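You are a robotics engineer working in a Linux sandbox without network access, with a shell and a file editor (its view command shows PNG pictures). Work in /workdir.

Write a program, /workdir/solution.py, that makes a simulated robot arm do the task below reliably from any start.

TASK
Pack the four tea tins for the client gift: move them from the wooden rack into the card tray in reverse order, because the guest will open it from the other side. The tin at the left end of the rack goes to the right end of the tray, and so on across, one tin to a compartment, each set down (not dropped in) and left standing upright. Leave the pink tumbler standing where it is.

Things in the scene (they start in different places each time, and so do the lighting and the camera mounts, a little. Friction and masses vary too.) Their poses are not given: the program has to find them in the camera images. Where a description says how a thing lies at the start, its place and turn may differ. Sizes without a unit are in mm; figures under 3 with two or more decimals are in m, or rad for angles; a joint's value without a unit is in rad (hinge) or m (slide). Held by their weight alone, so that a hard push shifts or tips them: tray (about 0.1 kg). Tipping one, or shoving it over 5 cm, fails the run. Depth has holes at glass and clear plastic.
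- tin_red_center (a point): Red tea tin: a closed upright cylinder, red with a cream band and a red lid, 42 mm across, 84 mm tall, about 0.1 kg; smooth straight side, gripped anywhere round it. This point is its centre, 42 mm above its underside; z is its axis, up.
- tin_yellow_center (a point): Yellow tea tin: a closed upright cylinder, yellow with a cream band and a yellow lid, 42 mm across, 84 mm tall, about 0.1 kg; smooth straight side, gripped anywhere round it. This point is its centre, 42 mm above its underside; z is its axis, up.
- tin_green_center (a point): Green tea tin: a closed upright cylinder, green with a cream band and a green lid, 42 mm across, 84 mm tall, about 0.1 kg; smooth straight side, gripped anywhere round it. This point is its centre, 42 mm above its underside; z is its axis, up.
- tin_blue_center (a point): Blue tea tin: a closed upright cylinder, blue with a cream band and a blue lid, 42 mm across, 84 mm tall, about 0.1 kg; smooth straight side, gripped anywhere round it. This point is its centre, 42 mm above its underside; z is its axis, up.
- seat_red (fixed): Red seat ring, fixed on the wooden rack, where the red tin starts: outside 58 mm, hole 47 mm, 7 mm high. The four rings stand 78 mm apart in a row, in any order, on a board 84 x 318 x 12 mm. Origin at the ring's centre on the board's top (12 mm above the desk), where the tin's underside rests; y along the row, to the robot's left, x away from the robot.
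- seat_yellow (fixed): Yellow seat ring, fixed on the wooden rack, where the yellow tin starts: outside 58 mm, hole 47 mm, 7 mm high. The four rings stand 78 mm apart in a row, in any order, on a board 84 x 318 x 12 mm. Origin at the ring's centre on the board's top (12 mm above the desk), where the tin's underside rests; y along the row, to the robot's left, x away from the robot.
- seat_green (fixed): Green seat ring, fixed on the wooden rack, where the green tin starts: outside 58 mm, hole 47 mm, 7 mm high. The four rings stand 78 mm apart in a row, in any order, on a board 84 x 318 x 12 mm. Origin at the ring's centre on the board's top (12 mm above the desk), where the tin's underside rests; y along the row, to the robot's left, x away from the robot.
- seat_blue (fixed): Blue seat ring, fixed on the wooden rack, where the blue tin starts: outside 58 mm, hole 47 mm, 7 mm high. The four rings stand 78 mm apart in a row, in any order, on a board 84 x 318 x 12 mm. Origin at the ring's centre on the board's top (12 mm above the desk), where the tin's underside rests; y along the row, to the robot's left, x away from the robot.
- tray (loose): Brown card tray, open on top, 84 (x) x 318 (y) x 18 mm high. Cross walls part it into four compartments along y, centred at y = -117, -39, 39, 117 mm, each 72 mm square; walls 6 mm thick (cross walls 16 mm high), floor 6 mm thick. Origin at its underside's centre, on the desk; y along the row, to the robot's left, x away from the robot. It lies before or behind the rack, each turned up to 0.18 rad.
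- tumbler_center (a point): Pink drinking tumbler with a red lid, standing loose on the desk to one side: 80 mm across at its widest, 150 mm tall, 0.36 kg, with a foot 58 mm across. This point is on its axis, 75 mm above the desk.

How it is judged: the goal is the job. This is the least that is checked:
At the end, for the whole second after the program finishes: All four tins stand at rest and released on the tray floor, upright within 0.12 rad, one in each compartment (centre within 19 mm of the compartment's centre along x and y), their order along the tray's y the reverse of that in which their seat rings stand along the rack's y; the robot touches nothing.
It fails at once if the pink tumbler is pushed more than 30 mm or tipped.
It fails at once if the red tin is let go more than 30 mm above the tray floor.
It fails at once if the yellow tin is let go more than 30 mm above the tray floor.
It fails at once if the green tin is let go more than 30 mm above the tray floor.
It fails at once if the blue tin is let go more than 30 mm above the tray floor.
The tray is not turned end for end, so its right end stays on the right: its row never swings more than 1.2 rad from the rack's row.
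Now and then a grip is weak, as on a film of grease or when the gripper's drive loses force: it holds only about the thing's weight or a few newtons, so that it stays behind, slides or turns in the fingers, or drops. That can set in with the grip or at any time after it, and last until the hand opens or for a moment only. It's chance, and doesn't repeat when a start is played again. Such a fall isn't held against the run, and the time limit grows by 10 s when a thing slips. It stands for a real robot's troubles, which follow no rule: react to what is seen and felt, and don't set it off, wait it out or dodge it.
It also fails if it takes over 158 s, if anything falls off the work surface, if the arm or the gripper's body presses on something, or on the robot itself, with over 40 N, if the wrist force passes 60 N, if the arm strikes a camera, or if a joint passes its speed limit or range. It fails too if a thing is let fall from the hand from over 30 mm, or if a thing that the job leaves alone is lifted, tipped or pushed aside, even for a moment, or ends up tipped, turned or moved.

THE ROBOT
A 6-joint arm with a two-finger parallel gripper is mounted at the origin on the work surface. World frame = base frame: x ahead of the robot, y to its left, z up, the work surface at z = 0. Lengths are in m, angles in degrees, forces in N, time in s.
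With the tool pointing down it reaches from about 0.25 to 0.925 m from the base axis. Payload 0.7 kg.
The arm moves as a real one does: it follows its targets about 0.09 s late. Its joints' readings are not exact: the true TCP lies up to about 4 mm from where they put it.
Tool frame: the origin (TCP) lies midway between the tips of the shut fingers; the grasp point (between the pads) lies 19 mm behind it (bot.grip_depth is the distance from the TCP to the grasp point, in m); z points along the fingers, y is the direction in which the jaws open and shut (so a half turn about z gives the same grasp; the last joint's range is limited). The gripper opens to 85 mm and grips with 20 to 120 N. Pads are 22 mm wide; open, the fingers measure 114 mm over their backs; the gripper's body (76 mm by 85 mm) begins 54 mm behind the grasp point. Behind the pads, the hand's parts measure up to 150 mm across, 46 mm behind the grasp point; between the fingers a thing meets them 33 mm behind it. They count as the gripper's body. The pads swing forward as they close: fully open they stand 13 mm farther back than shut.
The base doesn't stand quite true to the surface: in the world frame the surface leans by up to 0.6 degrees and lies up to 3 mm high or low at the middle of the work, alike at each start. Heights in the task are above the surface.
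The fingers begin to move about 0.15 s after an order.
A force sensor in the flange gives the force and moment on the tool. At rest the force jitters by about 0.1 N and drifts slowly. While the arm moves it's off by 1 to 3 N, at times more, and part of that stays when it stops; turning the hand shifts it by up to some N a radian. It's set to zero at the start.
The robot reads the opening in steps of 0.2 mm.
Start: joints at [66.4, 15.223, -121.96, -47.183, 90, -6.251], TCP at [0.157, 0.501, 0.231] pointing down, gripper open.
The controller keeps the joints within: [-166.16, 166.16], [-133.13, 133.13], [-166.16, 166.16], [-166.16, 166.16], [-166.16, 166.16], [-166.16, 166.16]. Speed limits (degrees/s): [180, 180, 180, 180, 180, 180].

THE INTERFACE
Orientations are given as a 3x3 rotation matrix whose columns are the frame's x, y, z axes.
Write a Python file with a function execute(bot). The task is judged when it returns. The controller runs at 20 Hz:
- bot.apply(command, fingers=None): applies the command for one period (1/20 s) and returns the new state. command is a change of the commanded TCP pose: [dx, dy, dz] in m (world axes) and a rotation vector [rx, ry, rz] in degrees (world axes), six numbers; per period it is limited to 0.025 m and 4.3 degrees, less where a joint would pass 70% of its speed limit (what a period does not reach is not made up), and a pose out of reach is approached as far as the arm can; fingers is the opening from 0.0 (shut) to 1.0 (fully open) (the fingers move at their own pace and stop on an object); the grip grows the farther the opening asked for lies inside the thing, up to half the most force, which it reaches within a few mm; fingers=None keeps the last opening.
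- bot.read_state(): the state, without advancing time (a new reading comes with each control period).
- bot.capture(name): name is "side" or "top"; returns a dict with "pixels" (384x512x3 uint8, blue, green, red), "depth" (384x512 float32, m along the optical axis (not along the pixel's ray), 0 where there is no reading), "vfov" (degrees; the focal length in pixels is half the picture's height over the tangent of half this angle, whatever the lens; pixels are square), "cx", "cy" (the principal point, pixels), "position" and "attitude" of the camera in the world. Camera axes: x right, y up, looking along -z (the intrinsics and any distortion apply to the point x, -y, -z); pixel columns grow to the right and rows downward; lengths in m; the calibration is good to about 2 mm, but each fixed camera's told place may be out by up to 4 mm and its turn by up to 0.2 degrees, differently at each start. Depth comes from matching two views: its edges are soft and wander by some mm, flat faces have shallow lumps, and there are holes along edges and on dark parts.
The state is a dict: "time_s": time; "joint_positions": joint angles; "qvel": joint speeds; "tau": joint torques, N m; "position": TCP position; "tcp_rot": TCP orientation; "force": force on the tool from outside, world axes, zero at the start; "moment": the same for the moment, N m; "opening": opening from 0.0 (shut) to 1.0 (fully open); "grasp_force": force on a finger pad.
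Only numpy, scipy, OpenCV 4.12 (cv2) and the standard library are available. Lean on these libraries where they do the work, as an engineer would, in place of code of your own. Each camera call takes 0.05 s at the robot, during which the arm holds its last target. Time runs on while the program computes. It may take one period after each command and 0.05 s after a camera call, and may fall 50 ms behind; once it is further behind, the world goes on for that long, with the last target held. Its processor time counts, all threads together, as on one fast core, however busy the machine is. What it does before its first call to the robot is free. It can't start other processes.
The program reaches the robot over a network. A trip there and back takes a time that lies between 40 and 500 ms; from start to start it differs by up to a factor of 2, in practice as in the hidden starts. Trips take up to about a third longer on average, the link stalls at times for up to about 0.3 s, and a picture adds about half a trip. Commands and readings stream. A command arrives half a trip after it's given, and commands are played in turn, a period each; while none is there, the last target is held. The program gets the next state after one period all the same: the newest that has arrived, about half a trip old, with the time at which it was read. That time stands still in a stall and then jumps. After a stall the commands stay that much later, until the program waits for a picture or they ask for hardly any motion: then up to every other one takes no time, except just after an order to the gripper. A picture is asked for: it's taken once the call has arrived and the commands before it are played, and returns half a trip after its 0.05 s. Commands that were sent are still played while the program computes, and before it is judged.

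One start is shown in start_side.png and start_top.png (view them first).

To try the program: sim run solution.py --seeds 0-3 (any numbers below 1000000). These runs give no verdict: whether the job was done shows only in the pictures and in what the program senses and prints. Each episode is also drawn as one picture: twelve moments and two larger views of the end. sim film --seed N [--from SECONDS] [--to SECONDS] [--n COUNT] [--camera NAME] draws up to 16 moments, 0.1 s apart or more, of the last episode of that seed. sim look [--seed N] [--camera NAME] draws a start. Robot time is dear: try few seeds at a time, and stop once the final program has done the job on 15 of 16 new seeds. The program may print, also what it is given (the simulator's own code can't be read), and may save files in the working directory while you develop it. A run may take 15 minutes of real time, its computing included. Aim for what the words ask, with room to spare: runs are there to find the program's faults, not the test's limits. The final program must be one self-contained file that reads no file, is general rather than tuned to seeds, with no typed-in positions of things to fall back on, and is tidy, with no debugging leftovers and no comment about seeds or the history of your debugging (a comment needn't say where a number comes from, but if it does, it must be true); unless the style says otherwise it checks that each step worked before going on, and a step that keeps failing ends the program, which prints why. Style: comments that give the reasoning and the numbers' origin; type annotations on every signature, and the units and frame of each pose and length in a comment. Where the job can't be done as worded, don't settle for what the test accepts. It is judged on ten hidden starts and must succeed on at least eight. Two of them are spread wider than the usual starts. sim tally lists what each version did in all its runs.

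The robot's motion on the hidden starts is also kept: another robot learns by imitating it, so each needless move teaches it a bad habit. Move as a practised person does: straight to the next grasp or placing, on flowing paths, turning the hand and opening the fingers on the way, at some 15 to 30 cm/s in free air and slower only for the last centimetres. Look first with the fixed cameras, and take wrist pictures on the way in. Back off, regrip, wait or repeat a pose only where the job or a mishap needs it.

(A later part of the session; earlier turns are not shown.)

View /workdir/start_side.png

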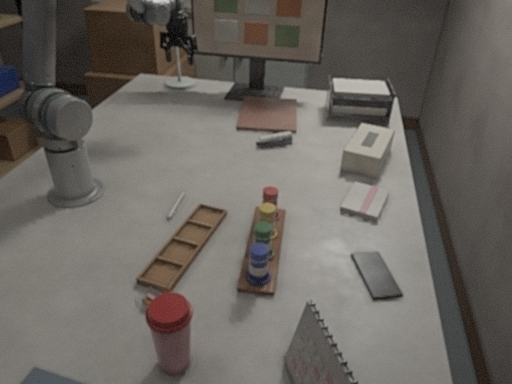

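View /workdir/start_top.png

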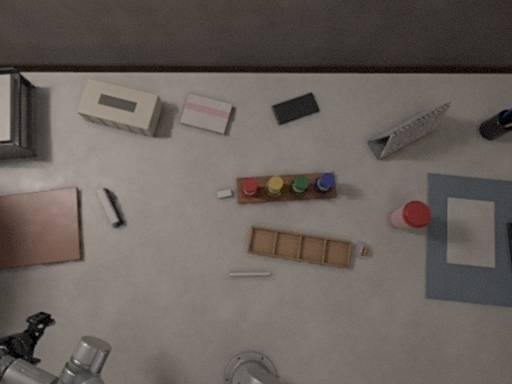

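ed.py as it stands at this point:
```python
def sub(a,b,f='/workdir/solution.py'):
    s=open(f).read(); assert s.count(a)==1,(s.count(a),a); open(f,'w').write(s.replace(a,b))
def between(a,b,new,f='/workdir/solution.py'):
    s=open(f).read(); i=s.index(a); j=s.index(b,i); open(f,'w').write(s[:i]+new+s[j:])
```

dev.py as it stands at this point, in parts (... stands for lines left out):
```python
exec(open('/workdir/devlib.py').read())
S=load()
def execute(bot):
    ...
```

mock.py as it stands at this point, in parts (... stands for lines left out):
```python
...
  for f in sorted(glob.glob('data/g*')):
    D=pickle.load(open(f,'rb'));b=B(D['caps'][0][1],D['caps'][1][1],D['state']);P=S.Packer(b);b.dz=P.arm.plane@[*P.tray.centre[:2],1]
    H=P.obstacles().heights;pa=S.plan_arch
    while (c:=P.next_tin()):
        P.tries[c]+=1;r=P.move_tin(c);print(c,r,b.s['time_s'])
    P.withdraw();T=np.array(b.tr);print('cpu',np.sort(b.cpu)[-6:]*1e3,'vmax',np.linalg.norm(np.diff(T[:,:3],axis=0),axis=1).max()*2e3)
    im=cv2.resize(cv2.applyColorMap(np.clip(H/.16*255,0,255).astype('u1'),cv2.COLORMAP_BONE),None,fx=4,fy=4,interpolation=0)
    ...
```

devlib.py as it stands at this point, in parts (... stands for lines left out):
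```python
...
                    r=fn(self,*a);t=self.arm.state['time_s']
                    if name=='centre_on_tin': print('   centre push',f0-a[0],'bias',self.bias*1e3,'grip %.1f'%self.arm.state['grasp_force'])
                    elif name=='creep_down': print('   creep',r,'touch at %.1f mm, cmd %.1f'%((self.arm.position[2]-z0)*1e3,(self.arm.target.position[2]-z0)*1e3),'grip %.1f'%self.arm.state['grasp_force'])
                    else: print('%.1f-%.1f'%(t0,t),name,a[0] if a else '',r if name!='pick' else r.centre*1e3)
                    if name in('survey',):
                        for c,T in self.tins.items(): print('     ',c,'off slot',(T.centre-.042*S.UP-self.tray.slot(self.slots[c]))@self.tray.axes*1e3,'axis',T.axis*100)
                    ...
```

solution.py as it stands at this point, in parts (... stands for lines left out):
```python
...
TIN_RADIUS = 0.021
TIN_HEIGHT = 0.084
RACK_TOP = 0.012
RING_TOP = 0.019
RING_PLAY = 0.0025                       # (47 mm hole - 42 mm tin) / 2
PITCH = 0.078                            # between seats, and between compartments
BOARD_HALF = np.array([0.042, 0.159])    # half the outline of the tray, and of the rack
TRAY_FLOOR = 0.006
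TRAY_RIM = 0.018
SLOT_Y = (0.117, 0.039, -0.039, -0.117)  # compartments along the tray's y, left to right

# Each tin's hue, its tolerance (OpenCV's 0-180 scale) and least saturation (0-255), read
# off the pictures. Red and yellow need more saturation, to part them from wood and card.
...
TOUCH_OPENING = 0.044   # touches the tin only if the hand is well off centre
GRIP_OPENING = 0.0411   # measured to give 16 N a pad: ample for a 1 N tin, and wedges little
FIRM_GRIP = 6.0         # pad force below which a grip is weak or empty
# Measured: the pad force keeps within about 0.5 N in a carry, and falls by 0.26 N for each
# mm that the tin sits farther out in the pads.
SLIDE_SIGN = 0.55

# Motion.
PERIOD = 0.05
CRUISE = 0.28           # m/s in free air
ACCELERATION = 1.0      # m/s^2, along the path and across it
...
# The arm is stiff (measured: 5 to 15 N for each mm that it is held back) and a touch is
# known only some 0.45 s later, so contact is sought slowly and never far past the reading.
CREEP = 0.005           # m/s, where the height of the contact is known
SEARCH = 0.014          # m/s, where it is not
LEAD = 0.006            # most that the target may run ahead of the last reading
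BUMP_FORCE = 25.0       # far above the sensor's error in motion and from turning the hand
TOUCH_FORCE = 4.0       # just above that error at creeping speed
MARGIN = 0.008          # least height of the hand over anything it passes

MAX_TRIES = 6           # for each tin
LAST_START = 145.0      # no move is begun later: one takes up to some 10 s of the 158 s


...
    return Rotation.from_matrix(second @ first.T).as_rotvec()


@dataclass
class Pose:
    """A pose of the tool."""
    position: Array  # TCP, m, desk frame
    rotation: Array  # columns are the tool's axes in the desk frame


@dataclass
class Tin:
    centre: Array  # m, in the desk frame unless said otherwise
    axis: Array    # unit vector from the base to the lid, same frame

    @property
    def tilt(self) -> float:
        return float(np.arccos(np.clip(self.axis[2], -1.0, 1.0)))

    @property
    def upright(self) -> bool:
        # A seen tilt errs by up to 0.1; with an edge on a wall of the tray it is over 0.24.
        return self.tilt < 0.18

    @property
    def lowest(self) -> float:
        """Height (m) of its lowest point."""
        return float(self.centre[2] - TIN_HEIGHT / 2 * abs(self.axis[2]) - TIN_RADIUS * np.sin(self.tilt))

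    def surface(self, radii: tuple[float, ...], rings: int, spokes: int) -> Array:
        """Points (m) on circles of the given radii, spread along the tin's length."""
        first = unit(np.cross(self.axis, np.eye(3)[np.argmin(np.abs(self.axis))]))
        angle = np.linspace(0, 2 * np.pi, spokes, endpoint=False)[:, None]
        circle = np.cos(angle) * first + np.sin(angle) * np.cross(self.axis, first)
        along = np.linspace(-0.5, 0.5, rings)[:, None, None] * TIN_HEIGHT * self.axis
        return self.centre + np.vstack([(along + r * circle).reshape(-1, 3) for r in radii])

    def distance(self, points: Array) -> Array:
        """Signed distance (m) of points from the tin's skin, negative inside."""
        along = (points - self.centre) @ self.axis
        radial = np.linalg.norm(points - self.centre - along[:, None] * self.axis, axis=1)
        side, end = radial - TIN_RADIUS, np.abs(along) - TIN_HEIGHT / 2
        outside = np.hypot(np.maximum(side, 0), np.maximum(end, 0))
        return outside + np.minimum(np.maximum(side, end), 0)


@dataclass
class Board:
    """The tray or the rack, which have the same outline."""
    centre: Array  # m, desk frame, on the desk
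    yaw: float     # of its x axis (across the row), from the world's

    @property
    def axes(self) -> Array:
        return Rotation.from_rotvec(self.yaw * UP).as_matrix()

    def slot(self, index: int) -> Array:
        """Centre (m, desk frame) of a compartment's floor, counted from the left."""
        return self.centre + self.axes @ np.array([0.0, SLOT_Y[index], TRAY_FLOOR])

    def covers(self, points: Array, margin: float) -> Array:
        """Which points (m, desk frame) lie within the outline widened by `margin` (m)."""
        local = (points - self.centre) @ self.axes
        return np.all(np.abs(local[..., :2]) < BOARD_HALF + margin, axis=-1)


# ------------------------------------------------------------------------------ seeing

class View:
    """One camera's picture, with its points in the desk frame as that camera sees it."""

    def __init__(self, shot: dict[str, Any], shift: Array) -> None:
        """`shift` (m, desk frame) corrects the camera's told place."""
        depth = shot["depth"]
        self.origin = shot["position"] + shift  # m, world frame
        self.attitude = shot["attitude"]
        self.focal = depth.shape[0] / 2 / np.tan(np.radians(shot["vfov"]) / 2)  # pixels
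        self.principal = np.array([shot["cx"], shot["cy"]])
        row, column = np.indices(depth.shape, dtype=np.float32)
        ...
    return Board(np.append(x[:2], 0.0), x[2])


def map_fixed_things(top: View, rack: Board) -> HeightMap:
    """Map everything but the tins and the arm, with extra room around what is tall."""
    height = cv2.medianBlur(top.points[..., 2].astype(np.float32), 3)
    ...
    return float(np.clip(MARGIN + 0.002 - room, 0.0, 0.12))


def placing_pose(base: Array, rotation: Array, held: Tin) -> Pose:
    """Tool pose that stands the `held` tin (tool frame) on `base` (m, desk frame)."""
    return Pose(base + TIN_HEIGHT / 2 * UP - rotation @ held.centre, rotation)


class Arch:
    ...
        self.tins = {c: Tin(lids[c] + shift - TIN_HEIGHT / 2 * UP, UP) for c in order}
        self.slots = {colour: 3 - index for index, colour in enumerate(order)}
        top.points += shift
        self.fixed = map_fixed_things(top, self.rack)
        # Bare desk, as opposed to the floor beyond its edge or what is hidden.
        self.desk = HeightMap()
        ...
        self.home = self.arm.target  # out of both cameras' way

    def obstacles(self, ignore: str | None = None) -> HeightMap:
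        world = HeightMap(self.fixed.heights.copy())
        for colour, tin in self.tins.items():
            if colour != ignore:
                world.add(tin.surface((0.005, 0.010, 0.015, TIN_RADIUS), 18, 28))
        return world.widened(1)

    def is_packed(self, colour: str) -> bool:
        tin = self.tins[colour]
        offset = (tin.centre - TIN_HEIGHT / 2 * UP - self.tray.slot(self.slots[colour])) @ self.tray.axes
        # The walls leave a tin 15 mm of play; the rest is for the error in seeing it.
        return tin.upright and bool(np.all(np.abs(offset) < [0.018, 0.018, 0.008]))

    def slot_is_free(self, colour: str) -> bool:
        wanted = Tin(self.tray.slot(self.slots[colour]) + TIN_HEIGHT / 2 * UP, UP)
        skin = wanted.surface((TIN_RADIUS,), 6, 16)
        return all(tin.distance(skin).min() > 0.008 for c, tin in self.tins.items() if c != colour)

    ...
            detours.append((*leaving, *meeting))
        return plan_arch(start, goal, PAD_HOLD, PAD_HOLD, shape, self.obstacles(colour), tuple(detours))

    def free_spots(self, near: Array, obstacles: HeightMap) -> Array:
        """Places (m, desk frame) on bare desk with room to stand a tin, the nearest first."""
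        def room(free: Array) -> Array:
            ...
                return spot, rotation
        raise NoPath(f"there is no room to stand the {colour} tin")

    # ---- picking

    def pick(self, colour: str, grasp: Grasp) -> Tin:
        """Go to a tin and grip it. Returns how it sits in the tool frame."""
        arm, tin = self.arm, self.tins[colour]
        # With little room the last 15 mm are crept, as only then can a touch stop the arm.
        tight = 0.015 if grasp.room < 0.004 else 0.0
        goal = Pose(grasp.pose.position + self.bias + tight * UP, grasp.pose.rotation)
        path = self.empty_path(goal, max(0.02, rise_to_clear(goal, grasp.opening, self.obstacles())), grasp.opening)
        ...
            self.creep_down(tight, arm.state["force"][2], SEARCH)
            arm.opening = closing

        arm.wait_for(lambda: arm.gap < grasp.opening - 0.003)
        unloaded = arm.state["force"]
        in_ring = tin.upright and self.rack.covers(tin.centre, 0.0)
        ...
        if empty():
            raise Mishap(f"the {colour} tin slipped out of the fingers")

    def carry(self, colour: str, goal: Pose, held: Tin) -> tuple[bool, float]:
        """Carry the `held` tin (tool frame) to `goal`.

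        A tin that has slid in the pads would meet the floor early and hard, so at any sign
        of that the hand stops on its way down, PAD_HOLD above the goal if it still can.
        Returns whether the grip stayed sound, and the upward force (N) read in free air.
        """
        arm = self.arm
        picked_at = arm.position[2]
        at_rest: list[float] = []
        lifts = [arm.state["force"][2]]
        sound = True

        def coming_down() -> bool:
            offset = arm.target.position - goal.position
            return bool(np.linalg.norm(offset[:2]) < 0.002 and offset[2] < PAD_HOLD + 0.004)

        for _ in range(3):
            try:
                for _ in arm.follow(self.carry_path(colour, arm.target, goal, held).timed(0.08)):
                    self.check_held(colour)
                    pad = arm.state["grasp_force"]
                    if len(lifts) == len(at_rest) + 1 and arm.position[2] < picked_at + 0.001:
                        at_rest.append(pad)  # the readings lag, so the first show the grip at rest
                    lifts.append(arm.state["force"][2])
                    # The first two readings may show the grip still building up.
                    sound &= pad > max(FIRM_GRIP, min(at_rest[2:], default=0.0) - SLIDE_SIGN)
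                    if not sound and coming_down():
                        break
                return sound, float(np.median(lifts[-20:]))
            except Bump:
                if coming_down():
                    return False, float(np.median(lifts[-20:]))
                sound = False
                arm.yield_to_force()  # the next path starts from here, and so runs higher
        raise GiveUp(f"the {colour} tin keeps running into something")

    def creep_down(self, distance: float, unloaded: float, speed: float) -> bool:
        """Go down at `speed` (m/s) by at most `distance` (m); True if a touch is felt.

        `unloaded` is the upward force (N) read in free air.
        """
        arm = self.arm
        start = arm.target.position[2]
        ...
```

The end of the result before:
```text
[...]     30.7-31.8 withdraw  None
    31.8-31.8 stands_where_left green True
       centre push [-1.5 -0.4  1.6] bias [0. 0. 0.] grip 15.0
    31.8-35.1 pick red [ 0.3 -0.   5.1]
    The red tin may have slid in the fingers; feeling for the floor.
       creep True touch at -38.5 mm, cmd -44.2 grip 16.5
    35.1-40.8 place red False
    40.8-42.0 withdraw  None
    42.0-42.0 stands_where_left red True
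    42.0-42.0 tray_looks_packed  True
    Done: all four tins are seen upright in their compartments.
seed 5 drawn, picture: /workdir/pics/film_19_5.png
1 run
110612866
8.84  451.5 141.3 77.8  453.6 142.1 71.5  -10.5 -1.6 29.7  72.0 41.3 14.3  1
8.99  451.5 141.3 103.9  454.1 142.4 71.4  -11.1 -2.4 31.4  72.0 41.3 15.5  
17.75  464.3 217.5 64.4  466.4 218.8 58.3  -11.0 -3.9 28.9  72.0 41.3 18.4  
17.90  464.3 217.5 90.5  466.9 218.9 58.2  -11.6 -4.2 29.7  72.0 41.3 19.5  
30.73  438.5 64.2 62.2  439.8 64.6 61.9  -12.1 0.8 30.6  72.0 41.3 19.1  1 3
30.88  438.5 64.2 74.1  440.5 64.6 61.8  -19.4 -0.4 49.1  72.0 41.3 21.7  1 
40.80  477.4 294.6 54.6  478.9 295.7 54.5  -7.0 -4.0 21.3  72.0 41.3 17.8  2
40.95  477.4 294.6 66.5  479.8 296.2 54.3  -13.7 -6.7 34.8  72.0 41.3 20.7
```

```bash
cd /workdir; python3 - <<'E'
from ed import *
sub('''SEARCH = 0.014 ''','''SEARCH = 0.010 ''')
sub('''LEAD = 0.006 ''','''LEAD = 0.004 ''')
between('# Measured: the pad force keeps','# Motion.','''# Measured: the pad force keeps within about 0.5 N in a carry, and falls by 0.26 N for each
# mm, after the first few, that the tin sits farther out in the pads.
SLIDE_SIGN = 0.55
SLIDE_GAUGE = 260.0     # N/m

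''')
between('    def carry(self','    def creep_down','''    def carry(self, colour: str, goal: Pose, held: Tin) -> tuple[bool, float]:
        """Carry the `held` tin (tool frame) to `goal`.

        A tin that has slid in the pads would meet the floor early and hard, so at any sign
        of that the hand stops on its way down, short of the goal by the most it may have slid.
        Returns whether the grip stayed sound, and the upward force (N) read in free air.
        """
        arm = self.arm
        picked_at = arm.position[2]
        at_rest: list[float] = []
        lifts = [arm.state["force"][2]]
        slide = 0.0

        def over_goal(height: float) -> bool:
            offset = arm.target.position - goal.position
            return bool(np.linalg.norm(offset[:2]) < 0.002 and offset[2] < height)

        for _ in range(3):
            try:
                for _ in arm.follow(self.carry_path(colour, arm.target, goal, held).timed(0.08)):
                    self.check_held(colour)
                    pad = arm.state["grasp_force"]
                    if len(lifts) == len(at_rest) + 1 and arm.position[2] < picked_at + 0.001:
                        at_rest.append(pad)  # the readings lag, so the first show the grip at rest
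                    lifts.append(arm.state["force"][2])
                    # The first two readings may show the grip still building up.
                    fall = min(at_rest[2:], default=pad) - pad
                    if pad < FIRM_GRIP:
                        slide = PAD_HOLD
                    elif fall > SLIDE_SIGN:
                        slide = max(slide, min(fall / SLIDE_GAUGE + 0.006, PAD_HOLD))
                    if slide and over_goal(slide + 0.004):  # a period's travel is 4 mm
                        break
                return not slide, float(np.median(lifts[-20:]))
            except Bump:
                if over_goal(PAD_HOLD):
                    return False, float(np.median(lifts[-20:]))
                slide = PAD_HOLD
                arm.yield_to_force()  # the next path starts from here, and so runs higher
        raise GiveUp(f"the {colour} tin keeps running into something")

''')
E
cat > t_topple.py <<'E'
# Tips tins over (low down) in place of their first placing, then lets the program recover.
exec(open('/workdir/devlib.py').read())
S=load()
from scipy.spatial.transform import Rotation as Ro
def execute(bot):
    L=Log(bot,S);pl=S.Packer.place;rng=np.random.default_rng(int(time.time_ns()%1e6));n=[0]
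    def place(self,c,held,base,rot):
        if self.tries[c]>1 or n[0]>=3: return pl(self,c,held,base,rot)
        n[0]+=1;a=self.arm;obs=self.obstacles(c)
        for _ in range(300):
            az=rng.uniform(-np.pi,np.pi);d=S.heading(az);j=np.cross(S.UP,d)
            u=rng.choice([.5,.5,.9,.2]);spot=self.rack.centre*(1-u)+self.tray.centre*u+rng.uniform(-.14,.14)*S.heading(np.pi/2)
            h=max(obs.at(spot+np.array([[x,y,0] for x in(-.02,0,.02) for y in(-.02,0,.02)])))
            if h>.025 or max(obs.at(spot+np.outer(np.linspace(0,.1,9),d)))>.025: continue
            R=Ro.from_rotvec(.62*j).as_matrix()@S.tool_rotation(j if j@S.heading(-.3)>0 else -j,-S.UP)
            g=S.Pose(spot+(h+.004+.0464)*S.UP-R@held.centre+self.bias,R)
            if S.clearance(g,S.hand_points(.072),obs)<.01: continue
            try: p=self.carry_path(c,a.target,g,held)
            except S.NoPath: continue
            break
        print('TOPPLE',c,'u',u,'az %.0f'%np.degrees(az),spot*1e3)
        a.move(p.timed(.05));a.hold(6);self.let_go(.072);a.hold(10);raise S.Mishap('staged')
    S.Packer.place=place
    S.execute(L)
E
sim run t_topple.py --seeds 7-8 | grep -v centre
```

```text
seed 7: ran (18.23 s, 0.74 s of it while the program computed)
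  peaks (forces smoothed over 0.04 s; joint_speed as a share of its limit): {'wrist_N': 4.92, 'joint_speed': 0.32}
  printed:
    log 93828805047
    1.0-5.4 pick yellow [-0.4 -0.   4.8]
    TOPPLE yellow u 0.5 az -119 [562.9 -83.3   0. ]
    Mishap: staged.
    8.8-10.1 withdraw  None
    10.1-10.1 stands_where_left yellow False
    10.1-14.0 survey  None
          yellow off slot [ 89.2 -31.6 -27.9] axis [-14.6 -98.9  -0.7]
          blue off slot [182.7  24.8   5.6] axis [  0.   0. 100.]
          red off slot [ 166.4 -128.     5.2] axis [  0.   0. 100.]
          green off slot [ 149.7 -285.5    5.9] axis [  0.   0. 100.]
    Stopped: the hand cannot get at the yellow tin where it is.
seed 8: ran (83.7 s, 1.47 s of it while the program computed)
  peaks (forces smoothed over 0.04 s; joint_speed as a share of its limit): {'wrist_N': 12.61, 'joint_speed': 0.51}
  printed:
    log 93568937949
    1.1-4.8 pick red [-0.3 -0.   4.7]
    TOPPLE red u 0.5 az 35 [608.5   7.3   0. ]
    Mishap: staged.
    8.6-9.9 withdraw  None
    9.9-9.9 stands_where_left red False
    9.9-13.7 survey  None
          red off slot [-112.8  249.   -28.7] axis [79.  61.3  0.5]
          yellow off slot [-205.9  200.6    4.5] axis [  0.   0. 100.]
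          green off slot [-197.3   44.2    5.5] axis [  0.   0. 100.]
          blue off slot [-178.1 -111.6    5.8] axis [  0.   0. 100.]
    13.7-20.5 pick red [-18.4   0.   -4.9]
       creep True touch at -2.8 mm, cmd -5.8 grip 19.8
    20.5-25.1 place red True
    25.1-26.9 withdraw  None
    26.9-26.9 stands_where_left red True
    26.9-29.7 pick red [-0.8 -0.   5.4]
       creep True touch at -5.1 mm, cmd -8.3 grip 16.0
    29.7-34.3 place red True
    34.3-36.9 pick blue [-0.1 -0.   5.2]
    TOPPLE blue u 0.2 az 15 [550.4 -50.6   0. ]
    Mishap: staged.
    40.7-42.0 withdraw  None
    42.0-42.0 stands_where_left blue False
    42.0-45.8 survey  None
          red off slot [ 1.8 -1.  -0.4] axis [  0.   0. 100.]
          yellow off slot [-207.2  201.7    5.6] axis [  0.   0. 100.]
          green off slot [-195.6   46.7    5. ] axis [  0.   0. 100.]
          blue off slot [ -88.5 -102.3  -29.1] axis [80.8 58.7  4.2]
       creep True touch at -13.0 mm, cmd -15.0 grip 1.8
    45.8-55.2 pick blue [-8.8  0.   0.1]
       creep True touch at -6.7 mm, cmd -10.3 grip 15.2
    55.2-59.9 place blue True
    59.9-61.2 withdraw  None
    61.2-61.2 stands_where_left blue True
    61.2-64.5 pick blue [-0.1 -0.   5.3]
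       creep True touch at -4.5 mm, cmd -7.8 grip 16.1
    64.5-68.1 place blue True
    68.1-70.5 pick green [-0.6 -0.   5.4]
    TOPPLE green u 0.5 az -11 [608.5 -13.5   0. ]
    Mishap: staged.
    74.7-76.0 withdraw  None
    76.0-76.0 stands_where_left green False
    76.0-79.8 survey  None
          red off slot [ 2.9 -1.  -0.5] axis [  0.   0. 100.]
          yellow off slot [-208.8  198.8    5.2] axis [  0.   0. 100.]
          green off slot [-103.6 -152.7  -28.8] axis [ 97.8 -20.9   2. ]
          blue off slot [-1.6  1.2  1. ] axis [  0.   0. 100.]
    Stopped: the hand cannot get at the green tin where it is.
seed 7 drawn, picture: /workdir/pics/film_21_7.png
seed 8 drawn, picture: /workdir/pics/film_21_8.png
2 run
```

View /workdir/pics/film_21_8.png

View /workdir/pics/film_21_7.png

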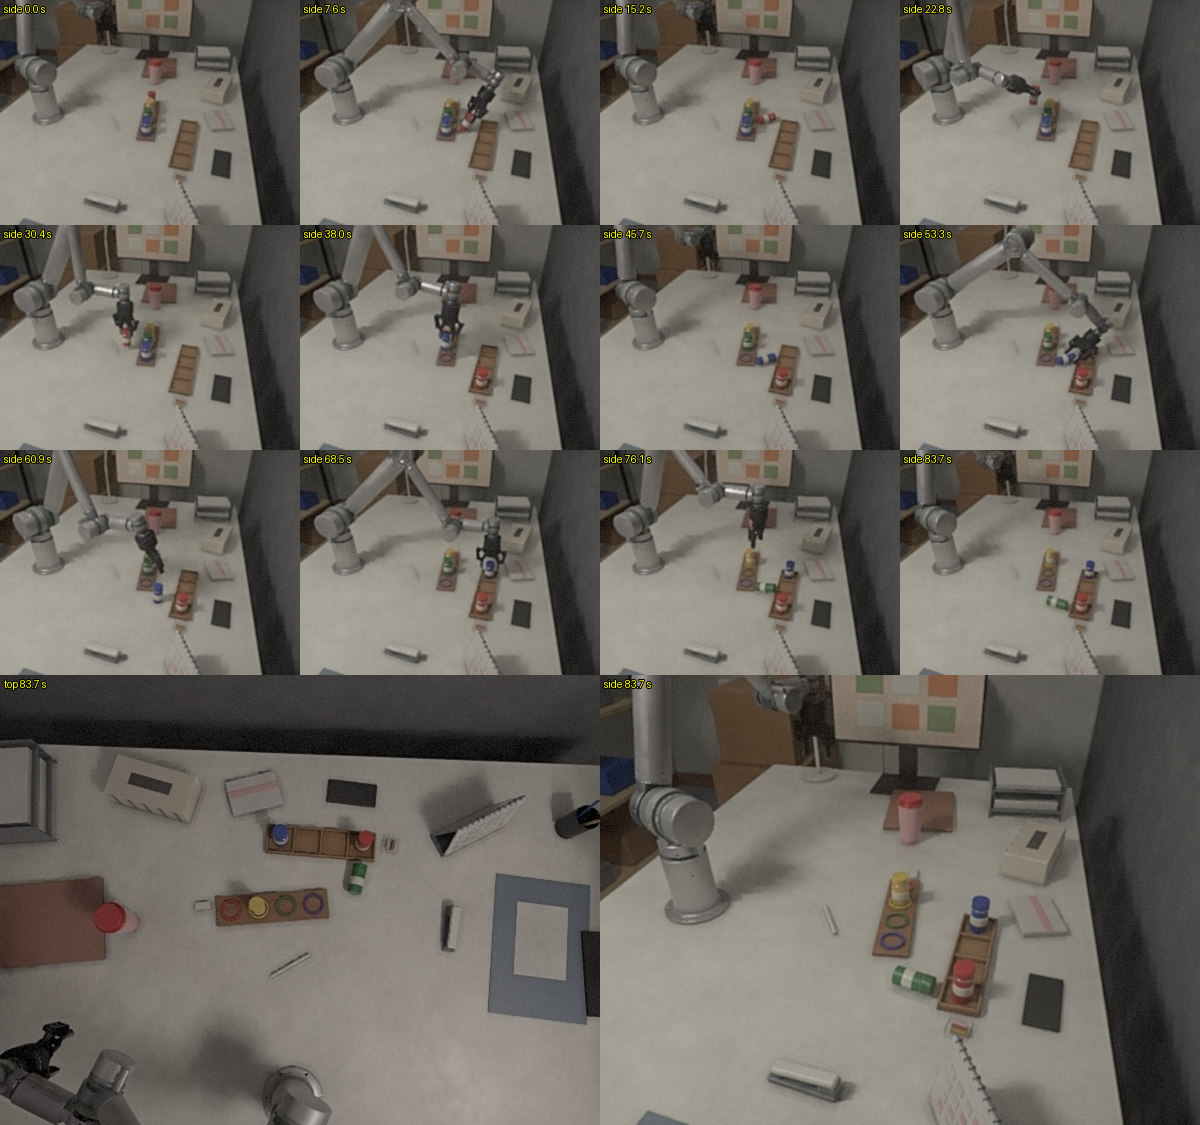

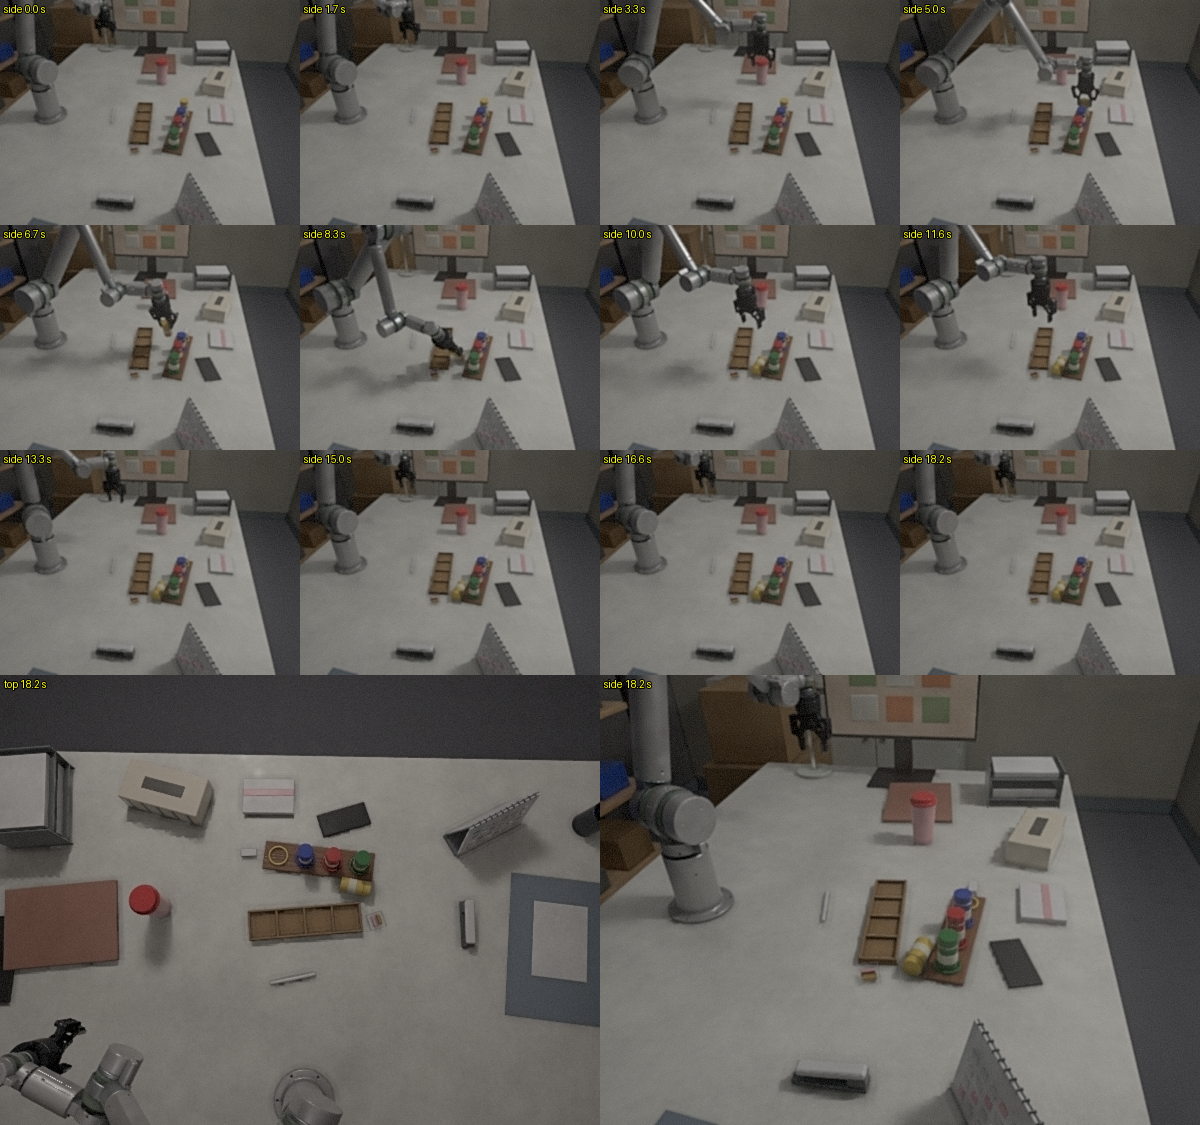

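```bash
cd /workdir; python3 - <<'E'
from ed import *
sub('''RING_TOP = 0.019
''','''RING_TOP = 0.019
RING_RADIUS = 0.029
''')
sub('''TRAY_RIM = 0.018
''','''TRAY_RIM = 0.018
SLOT_HALF = 0.036
''')
sub('''        return np.all(np.abs(local[..., :2]) < BOARD_HALF + margin, axis=-1)
''','''        return np.all(np.abs(local[..., :2]) < BOARD_HALF + margin, axis=-1)

    def relief(self, is_tray: bool) -> Array:
        """Points (m, desk frame) on its upper side: walls and floors, or rings and board."""
        x, y = np.meshgrid(*(np.linspace(-half, half, int(half / 0.0015)) for half in BOARD_HALF))
        off_slot = np.abs(y[..., None] - SLOT_Y).min(axis=-1)
        if is_tray:
            z = np.where(np.maximum(np.abs(x), off_slot) < SLOT_HALF, TRAY_FLOOR, TRAY_RIM)
        else:
            z = np.where(np.hypot(x, off_slot) < RING_RADIUS, RING_TOP, RACK_TOP)
        return self.centre + np.dstack([x, y, z]).reshape(-1, 3) @ self.axes.T
''')
between('def map_fixed_things','# ------','''def map_clutter(top: View, rack: Board, tray: Board) -> HeightMap:
    """Map the things that the job leaves alone, with extra room around what is tall."""
    height = cv2.medianBlur(top.points[..., 2].astype(np.float32), 3)
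    points = np.dstack([top.points[..., :2], height])
    points = points[top.valid & (height > 0.007) & (height < 0.21)]  # over the noise, under the arm
    # The tins' soft edges smear up to 30 mm past the rack.
    tins = rack.covers(points, 0.035) & (points[:, 2] > RING_TOP)
    clutter = HeightMap()
    clutter.add(points[~(tins | rack.covers(points, 0.008) | tray.covers(points, 0.008))])
    tall = HeightMap((clutter.heights + 0.015) * (clutter.heights > 0.04)).widened(2)
    return HeightMap(np.maximum(clutter.heights, tall.heights))


''')
sub("self.fixed = map_fixed_things(top, self.rack)","self.clutter = map_clutter(top, self.rack, self.tray)")
sub('''        world = HeightMap(self.fixed.heights.copy())
''','''        """Map of all that is on the desk but the tin to `ignore`, widened by 5 mm."""
        world = HeightMap(self.clutter.heights.copy())
        world.add(np.vstack([self.rack.relief(is_tray=False), self.tray.relief(is_tray=True)]))
''')
sub('''def placing_pose(base: Array, rotation: Array, held: Tin) -> Pose:
    """Tool pose that stands the `held` tin (tool frame) on `base` (m, desk frame)."""
    return Pose(base + TIN_HEIGHT / 2 * UP - rotation @ held.centre, rotation)
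''','''def placing_pose(centre: Array, rotation: Array, held: Tin) -> Pose:
    """Tool pose that puts the `held` tin's (tool frame) centre at `centre` (m, desk frame)."""
    return Pose(centre - rotation @ held.centre, rotation)
''')
between('@dataclass\nclass Grasp','# ------','''@dataclass
class Grasp:
    pose: Pose
    opening: float  # m, on the way in
    room: float     # m, least height of the hand over anything but the tin
    slant: float    # between the fingers and the tin's axis; 0 is from the lid's side

    @property
    def can_stand_tin(self) -> bool:
        """With more slant the hand would lie too near the desk once the tin is upright."""
        return self.slant < 1.4


@dataclass
class Move:
    colour: str
    grasp: Grasp
    target: Tin      # where the tin is to be set down
    rotation: Array  # of the tool there, desk frame
    packs: bool      # whether that is in its compartment


def grasp_poses(tin: Tin, across: float) -> Iterator[tuple[Pose, float]]:
    """Tool poses that grasp a tin, each with its slant, in order of preference.

    The jaws are level and square to the tin's axis, so the hand can come straight down.
    For an upright tin they open by preference at yaw `across`, where no neighbour stands.
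    """
    if tin.upright:
        position = tin.centre + (TIN_HEIGHT / 2 - GRIP_DEPTH) * UP
        for turn in sorted(np.arange(-7, 6) * np.pi / 12, key=abs):
            yield Pose(position, tool_rotation(heading(across + turn), -UP)), 0.0
        return
    jaws = unit(np.cross(UP, tin.axis))
    # Each option is the hand's lean toward the lid, and the pads' place (m) along the tin.
    # A leaning tin is taken along its axis. For a lying one the quarter turn is shared between
    # picking up and standing up, near the lid so that the palm clears its rim. Failing that
    # it is taken from straight above, which needs the least room, to be laid down elsewhere.
    options = [(tin.tilt, 0.024)] if tin.tilt < 0.8 else []
    options += [(lean, 0.024) for lean in np.radians([45, 35, 55, 25, 15]) if lean < tin.tilt - 0.3]
    options += [(0.0, along) for along in (0.0, 0.02, -0.02) if tin.tilt > 0.8]
    # The higher the pads, the better their tips clear the desk, the rack or a wall.
    for high, (lean, along), sign in itertools.product((0.006, 0.014, 0.019), options, (1, -1)):
        fingers = Rotation.from_rotvec(lean * jaws).apply(-UP)
        slant = tin.tilt - lean
        pads = tin.centre + along * tin.axis + high * np.sin(slant) * UP
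        # Of the two half turns, keep to those from which the short way back to jaws ahead
        # stays within the last joint's range.
        if -2.3 < np.arctan2(sign * jaws[1], sign * jaws[0]) < 1.6:
            # At this opening the pads' middle is about 23 mm behind the TCP.
            yield Pose(pads + 0.023 * fingers, tool_rotation(sign * jaws, fingers)), slant


def grasp_options(tin: Tin, across: float, obstacles: HeightMap) -> Iterator[Grasp]:
    """The grasps that the hand has room for: those with room to spare, then the tight ones."""
    later = []
    shapes = {opening: np.vstack([hand_points(opening), hand_points(2 * TIN_RADIUS)])
              for opening in (OPEN_WIDE, OPEN_NARROW)}
    for opening, (pose, slant) in itertools.product(shapes, grasp_poses(tin, across)):
        grasp = Grasp(pose, opening, clearance(pose, shapes[opening], obstacles), slant)
        if grasp.room > TIGHT and grasp.can_stand_tin:
            yield grasp
        elif grasp.room > -0.002:
            later.append(grasp)
    yield from sorted(later, key=lambda grasp: (not grasp.can_stand_tin, -min(grasp.room, TIGHT)))


''')
sub('''MARGIN = 0.008 ''','''TIGHT = 0.004           # with less room than this under the hand, a grasp is crept into
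MARGIN = 0.008 ''')
sub("grasp.room < 0.004","grasp.room < TIGHT")
sub('''    def slot_is_free(self, colour: str) -> bool:
        wanted = Tin(self.tray.slot(self.slots[colour]) + TIN_HEIGHT / 2 * UP, UP)
        skin = wanted.surface((TIN_RADIUS,), 6, 16)
''','''    def slot_is_free(self, colour: str) -> bool:
        skin = self.packed_pose(colour).surface((TIN_RADIUS,), 6, 16)
''')
sub('''    def is_packed(self, colour: str) -> bool:
        tin = self.tins[colour]
        offset = (tin.centre - TIN_HEIGHT / 2 * UP - self.tray.slot(self.slots[colour])) @ self.tray.axes
''','''    def packed_pose(self, colour: str) -> Tin:
        return Tin(self.tray.slot(self.slots[colour]) + TIN_HEIGHT / 2 * UP, UP)

    def is_packed(self, colour: str) -> bool:
        tin = self.tins[colour]
        offset = (tin.centre - self.packed_pose(colour).centre) @ self.tray.axes
''')
sub('''    def surface(self''','''    def in_tool_frame(self, pose: Pose) -> Tin:
        return Tin((self.centre - pose.position) @ pose.rotation, self.axis @ pose.rotation)

    def surface(self''')
between('    def free_spots','    # ---- picking','''    def approach_path(self, grasp: Grasp) -> Arch:
        """Path to a grasp; for a tight one, to where the creeping starts."""
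        goal = Pose(grasp.pose.position + self.bias + grasp.creep * UP, grasp.pose.rotation)
        drop = max(0.02, rise_to_clear(goal, grasp.opening, self.obstacles()))
        return self.empty_path(goal, drop, grasp.opening)

    # ---- choosing the next move

    def free_spots(self, colour: str, radius: float, obstacles: HeightMap) -> Array:
        """Places (m, desk frame) with `radius` (m) of bare desk around, nearest the tin first."""
        def room(free: Array) -> Array:
            return cv2.distanceTransform(free.astype(np.uint8), cv2.DIST_L2, 5) * HeightMap.CELL

        bare = (self.desk.widened(1).heights > 0) & (obstacles.heights < 0.004)
        good = (room(bare) > radius) & (room(obstacles.heights < 0.03) > radius + 0.04)
        spots = HeightMap.grid()[::6, ::6][good[::6, ::6]]
        spots = spots[np.abs(np.linalg.norm(spots, axis=1) - 0.55) < 0.22]  # easy reach
        return spots[np.argsort(np.linalg.norm(spots - self.tins[colour].centre, axis=1))][:60]

    def move_to_desk(self, colour: str, grasp: Grasp, obstacles: HeightMap) -> Move:
        """Stand a tin on free desk or, if the grasp rules that out, lay it where one does not."""
        tin = self.tins[colour]
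        held = tin.in_tool_frame(grasp.pose)
        if grasp.can_stand_tin:
            axis, height, radius = UP, TIN_HEIGHT / 2, 0.035
        else:
            axis, height, radius = unit(tin.axis * [1, 1, 0]), TIN_RADIUS, 0.07
        righting = Rotation.align_vectors([axis], [tin.axis])[0].as_matrix()
        turns = Rotation.from_rotvec(np.outer([0.0, 0.5, -0.5, 1.0, -1.0], UP)).as_matrix()
        shape = hand_points(OPEN_WIDE)
        for spot, turn in itertools.product(self.free_spots(colour, radius, obstacles), turns):
            target, rotation = Tin(spot + height * UP, turn @ axis), turn @ righting @ grasp.pose.rotation
            least = 2 * MARGIN if target.upright else 0.0  # beside a lying tin the tips are low
            if (turns_back(rotation) and clearance(placing_pose(target.centre, rotation, held), shape, obstacles) > least
                    and (target.upright or can_be_stood(target, obstacles))):
                return Move(colour, grasp, target, rotation, packs=False)
        raise NoPath(f"there is no room to put the {colour} tin")

    def plan_move(self, colour: str, may_pack: bool) -> Move | None:
        """How to move a tin: to its compartment if it may and can go there, else to the desk."""
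        tin, obstacles = self.tins[colour], self.obstacles(colour)
        across = self.rack.yaw if self.rack.covers(tin.centre, 0.0) else self.tray.yaw
        for grasp in grasp_options(tin, across, obstacles):
            try:
                if grasp.slant == 0 and may_pack and self.slot_is_free(colour):
                    rotation = tool_rotation(heading(self.tray.yaw), -UP)
                    move = Move(colour, grasp, self.packed_pose(colour), rotation, packs=True)
                else:
                    move = self.move_to_desk(colour, grasp, obstacles)
                # No tin is taken up before there is a way to it and a way to put it down.
                held = tin.in_tool_frame(grasp.pose)
                self.approach_path(grasp)
                self.carry_path(colour, grasp.pose, placing_pose(move.target.centre, move.rotation, held), held)
                return move
            except NoPath:
                continue
        return None

    def to_do(self) -> list[str]:
        """The tins not yet packed: any that are astray, then the rack's by the shortest round."""
        def urgency(colour: str) -> tuple[bool, bool]:
            # Lying tins, and those in the wrong compartment, may be in the way of the others.
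            tin = self.tins[colour]
            return not tin.upright, bool(self.tray.covers(tin.centre, 0.02))

        def empty_travel(order: tuple[str, ...]) -> float:
            starts = [self.arm.target.position] + [self.tray.slot(self.slots[c]) for c in order]
            return sum(np.linalg.norm((self.tins[c].centre - p)[:2]) for c, p in zip(order, starts))

        loose = [colour for colour in self.tins if not self.is_packed(colour)]
        seated = [c for c in loose if self.tins[c].upright and self.rack.covers(self.tins[c].centre, 0.0)]
        astray = sorted((c for c in loose if c not in seated), key=urgency, reverse=True)
        return astray + list(min(itertools.permutations(seated), key=empty_travel))

    def next_move(self) -> Move:
        """Move the first tin on the list or, if the hand has no room there, a neighbour of it."""
        colour = self.to_do()[0]
        if move := self.plan_move(colour, may_pack=True):
            return move

        def distance(tin: Tin) -> float:
            return float(np.linalg.norm((tin.centre - self.tins[colour].centre)[:2]))

        crowding = 0.11  # half the hand's width and a tin's radius, with some to spare
        for other in sorted(self.tins, key=lambda c: distance(self.tins[c]))[1:]:
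            if distance(self.tins[other]) < crowding:
                if move := self.plan_move(other, may_pack=distance(self.packed_pose(other)) > crowding):
                    return move
        raise GiveUp(f"the hand cannot get at the {colour} tin where it is")

''')
sub('''    @property
    def can_stand_tin''','''    @property
    def creep(self) -> float:
        """Length (m) crept at the end: only at a creep can a touch stop the arm in time."""
        return 0.015 if self.room < TIGHT else 0.0

    @property
    def can_stand_tin''')
sub('''        # Of the two half turns, keep to those from which the short way back to jaws ahead
        # stays within the last joint's range.
        if -2.3 < np.arctan2(sign * jaws[1], sign * jaws[0]) < 1.6:
            # At this opening the pads' middle is about 23 mm behind the TCP.
            yield Pose(pads + 0.023 * fingers, tool_rotation(sign * jaws, fingers)), slant
''','''        rotation = tool_rotation(sign * jaws, fingers)
        if turns_back(rotation):
            # At this opening the pads' middle is about 23 mm behind the TCP.
            yield Pose(pads + 0.023 * fingers, rotation), slant
''')
sub('''def grasp_poses(''','''def turns_back(rotation: Array) -> bool:
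    """Whether the short turn from this orientation back to jaws ahead suits the last joint."""
    return bool(-2.3 < np.arctan2(rotation[1, 1], rotation[0, 1]) < 1.6)


def grasp_poses(''')
sub('''-min(grasp.room, TIGHT)))

''','''-min(grasp.room, TIGHT)))


def can_be_stood(tin: Tin, obstacles: HeightMap) -> bool:
    """Whether a lying tin has room for a grasp that can stand it up."""
    best = next(grasp_options(tin, 0.0, obstacles), None)
    return best is not None and best.can_stand_tin and best.room > TIGHT

''')
between('''        # With little room the last 15''','''        arm.wait_for(lambda: arm.gap < grasp.opening''','''        path = self.approach_path(grasp)
        closing = GRIP_OPENING if self.bias_felt else TOUCH_OPENING
        arm.opening = grasp.opening
        for left in arm.follow(path.timed(0.13 if tin.upright else 0.05)):
            # The fingers take 0.3 s to start and reach the tin; by then the arm has stopped.
            if left <= 2 and not grasp.creep:
                arm.opening = closing
        if grasp.creep:
            arm.wait_for(lambda: np.linalg.norm(arm.position - path.end.position) < 0.003)
            self.creep_down(grasp.creep, arm.state["force"][2], SEARCH)
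            self.let_go(grasp.opening)
            arm.opening = closing

''')
between('    def place(self','def execute(','''    def place(self, move: Move, held: Tin) -> bool:
        """Carry the `held` tin (tool frame) over, set it down by feel, and let go.

        True if it was felt to land as expected.
        """
        arm, colour = self.arm, move.colour
        # From the rack's top to the tray's floor the height is known to about 1 mm; after
        # a mishap it is known only as well as the tin was seen.
        doubt = 0.0005 if self.tries[colour] == 1 and self.tins[colour].upright else 0.004
        goal = placing_pose(move.target.centre + self.bias + doubt * UP, move.rotation, held)
        sound, unloaded = self.carry(colour, goal, held)
        if not sound:
            print(f"The {colour} tin may have slid in the fingers; feeling for the floor.")
        # In a weak grip the floor pushes the tin up unfelt, hence the limit to the creep.
        distance = arm.target.position[2] - goal.position[2] + 2 * doubt + 0.006
        landed = self.creep_down(distance, unloaded, CREEP if sound else SEARCH)
        expected = abs(arm.position[2] - goal.position[2] + doubt) < doubt + 0.004
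        self.let_go(OPEN_WIDE)
        self.tins[colour] = move.target
        return sound and landed and expected

    def withdraw(self) -> None:
        """Lift the hand up and toward the base, where the side camera sees under it."""
        start = self.arm.target
        back = start.position - 0.06 * unit(start.position * [1, 1, 0])
        jaws = unit(start.rotation[:, 1] * [1, 1, 0])
        goal = Pose(np.append(back[:2], max(0.2, back[2] + 0.03)), tool_rotation(jaws, -UP))
        # Straight up past a tin's height first, since a lost tin may stand anywhere.
        lift = max(RACK_TOP + TIN_HEIGHT + 2 * MARGIN - start.position[2], 0.005)
        self.arm.move(self.empty_path(goal, 0.0, self.arm.opening, lift).timed(CRUISE))

    # ---- the job

    def run(self) -> None:
        while self.to_do():
            if self.arm.state["time_s"] > LAST_START:
                raise GiveUp("time is up")
            move = self.next_move()
            colour = move.colour
            self.tries[colour] += 1
            if self.tries[colour] > MAX_TRIES:
                raise GiveUp(f"the {colour} tin is not in place after {MAX_TRIES} tries")
            try:
                sure = self.place(move, self.pick(colour, move.grasp)) and move.packs
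            except Mishap as mishap:
                print(f"Mishap: {mishap}.")
                sure = False
                if isinstance(mishap, Bump):
                    self.arm.yield_to_force()
                self.let_go(max(self.arm.opening, OPEN_NARROW))
            if sure and self.to_do():
                continue
            self.withdraw()
            # If the tin stands where it was left, nothing else has been disturbed.
            as_believed = sure or self.stands_where_left(colour)
            if not as_believed or not (self.to_do() or self.tray_looks_packed()):
                self.survey()


''')
sub("LAST_START = 145.0 ","LAST_START = 146.0 ")
sub('''while (c:=P.next_tin()):
        P.tries[c]+=1;r=P.move_tin(c);''','''while P.to_do():
        m=P.next_move();c=m.colour;P.tries[c]+=1;r=P.place(m,P.pick(c,m.grasp));''','mock.py')
sub("a[0] if a else ''","getattr(a[0],'colour',a[0]) if a else ''",'devlib.py')
E
cat > cover.py <<'E'
import pickle,glob,time,sys,numpy as np,solution as S,mock,collections
np.set_printoptions(precision=1,suppress=True)
rng=np.random.default_rng(0);st=pickle.load(open(glob.glob('data/g*')[0],'rb'))['state']
res=collections.Counter();tm=0
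for f in sorted(glob.glob('data/c*_00top.pkl'))[-9:]:
    P=S.Packer(mock.B(pickle.load(open(f,'rb')),pickle.load(open(f.replace('00top','01side'),'rb')),st));T0=dict(P.tins)
    for k in range(20):
        P.tins=dict(T0);P.arm.target=P.home;order=P.to_do();n=rng.integers(4)
        for c in order[:n]:P.tins[c]=P.packed_pose(c)
        c=order[n];obs=P.obstacles(c);kind=rng.choice(['free','wall','on'])
        while 1:
            B=[P.rack,P.tray][rng.integers(2)];ax=S.heading(rng.uniform(-3.2,3.2))
            if kind=='free': p=(P.rack.centre+P.tray.centre)/2+rng.uniform(-1,1,3)*[.2,.25,0]+.021*S.UP
            if kind=='wall': p=B.centre+B.axes@[rng.choice([-.064,.064]),rng.uniform(-.16,.16),.021];ax=B.axes[:,1]*rng.choice([-1,1])
            if kind=='on': p=B.centre+B.axes@[rng.uniform(-.02,.02),rng.uniform(-.14,.14),.039]
            t=S.Tin(p,ax);q=t.surface((.012,),8,12)
            if (q[:,2]-obs.at(q)).min()>(-.012 if kind=='wall' else .005): break
        P.tins[c]=t;seq=''
        try:
            while P.to_do() and len(seq)<12:
                t0=time.process_time();m=P.next_move();tm=max(tm,time.process_time()-t0);P.tins[m.colour]=m.target
                seq+='P' if m.packs else ('S' if m.target.upright else 'L') if m.colour==c else 'n'
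                P.arm.target=S.placing_pose(m.target.centre,m.rotation,S.Tin(np.zeros(3),S.UP)) if m.packs else P.home
            res[kind,'loop' if P.to_do() else seq.replace('P','')]+=1
        except S.GiveUp as e: res[kind,'FAIL']+=1;print(kind,seq,p*1e3,ax*10,e)
print(sorted(res.items()),tm)
E
export OMP_NUM_THREADS=1 OPENBLAS_NUM_THREADS=1; python3 mock.py | grep cpu;  python3 cover.py
```

```text
cpu [ 11.3  11.9  38.4  41.   42.7 477.2] vmax 28.02070790627515
cpu [  5.6   6.7  23.1  23.4  23.6 372.9] vmax 28.006355058309744
cpu [  5.1   6.9  21.3  24.7  25.  381.9] vmax 28.058733302100215
cpu [  5.9   6.7  21.1  21.6  26.4 364.5] vmax 28.054783945227445
wall nL [331.   19.3  21. ] [ -0.2 -10.   -0. ] the hand cannot get at the green tin where it is
free  [ 315.1 -101.4   21. ] [-7.3 -6.9  0. ] the hand cannot get at the green tin where it is
on S [ 469.  -280.3   39. ] [5.5 8.4 0. ] the hand cannot get at the yellow tin where it is
on PS [ 452.2 -180.8   39. ] [9.7 2.6 0. ] the hand cannot get at the blue tin where it is
free L [ 521.3 -330.3   21. ] [-8.6 -5.2  0. ] the hand cannot get at the green tin where it is
free S [ 599.2 -305.8   21. ] [ 8.8 -4.7  0. ] the hand cannot get at the red tin where it is
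wall S [ 527.4 -214.7   21. ] [1.6 9.9 0. ] the hand cannot get at the yellow tin where it is
free LS [ 399.4 -154.3   21. ] [-0.2 10.   0. ] the hand cannot get at the blue tin where it is
free  [ 366.7 -205.7   21. ] [-8.5 -5.2  0. ] the hand cannot get at the yellow tin where it is
wall S [ 386.4 -100.8   21. ] [1.9 9.8 0. ] the hand cannot get at the red tin where it is
wall PS [ 376.5 -153.2   21. ] [-1.9 -9.8 -0. ] the hand cannot get at the yellow tin where it is
on S [381.4  55.7  39. ] [-4.2  9.1  0. ] the hand cannot get at the red tin where it is
free  [ 599.4 -231.5   21. ] [-7.3  6.8  0. ] the hand cannot get at the yellow tin where it is
[((np.str_('free'), 'FAIL'), 6), ((np.str_('free'), 'LS'), 4), ((np.str_('free'), 'S'), 39), ((np.str_('free'), 'loop'), 2), ((np.str_('free'), 'nS'), 2), ((np.str_('on'), 'FAIL'), 3), ((np.str_('on'), 'LS'), 3), ((np.str_('on'), 'S'), 58), ((np.str_('on'), 'loop'), 1), ((np.str_('on'), 'nS'), 1), ((np.str_('wall'), 'FAIL'), 4), ((np.str_('wall'), 'LS'), 8), ((np.str_('wall'), 'S'), 41), ((np.str_('wall'), 'nLS'), 3), ((np.str_('wall'), 'nS'), 5)] 1.764693385000001
```

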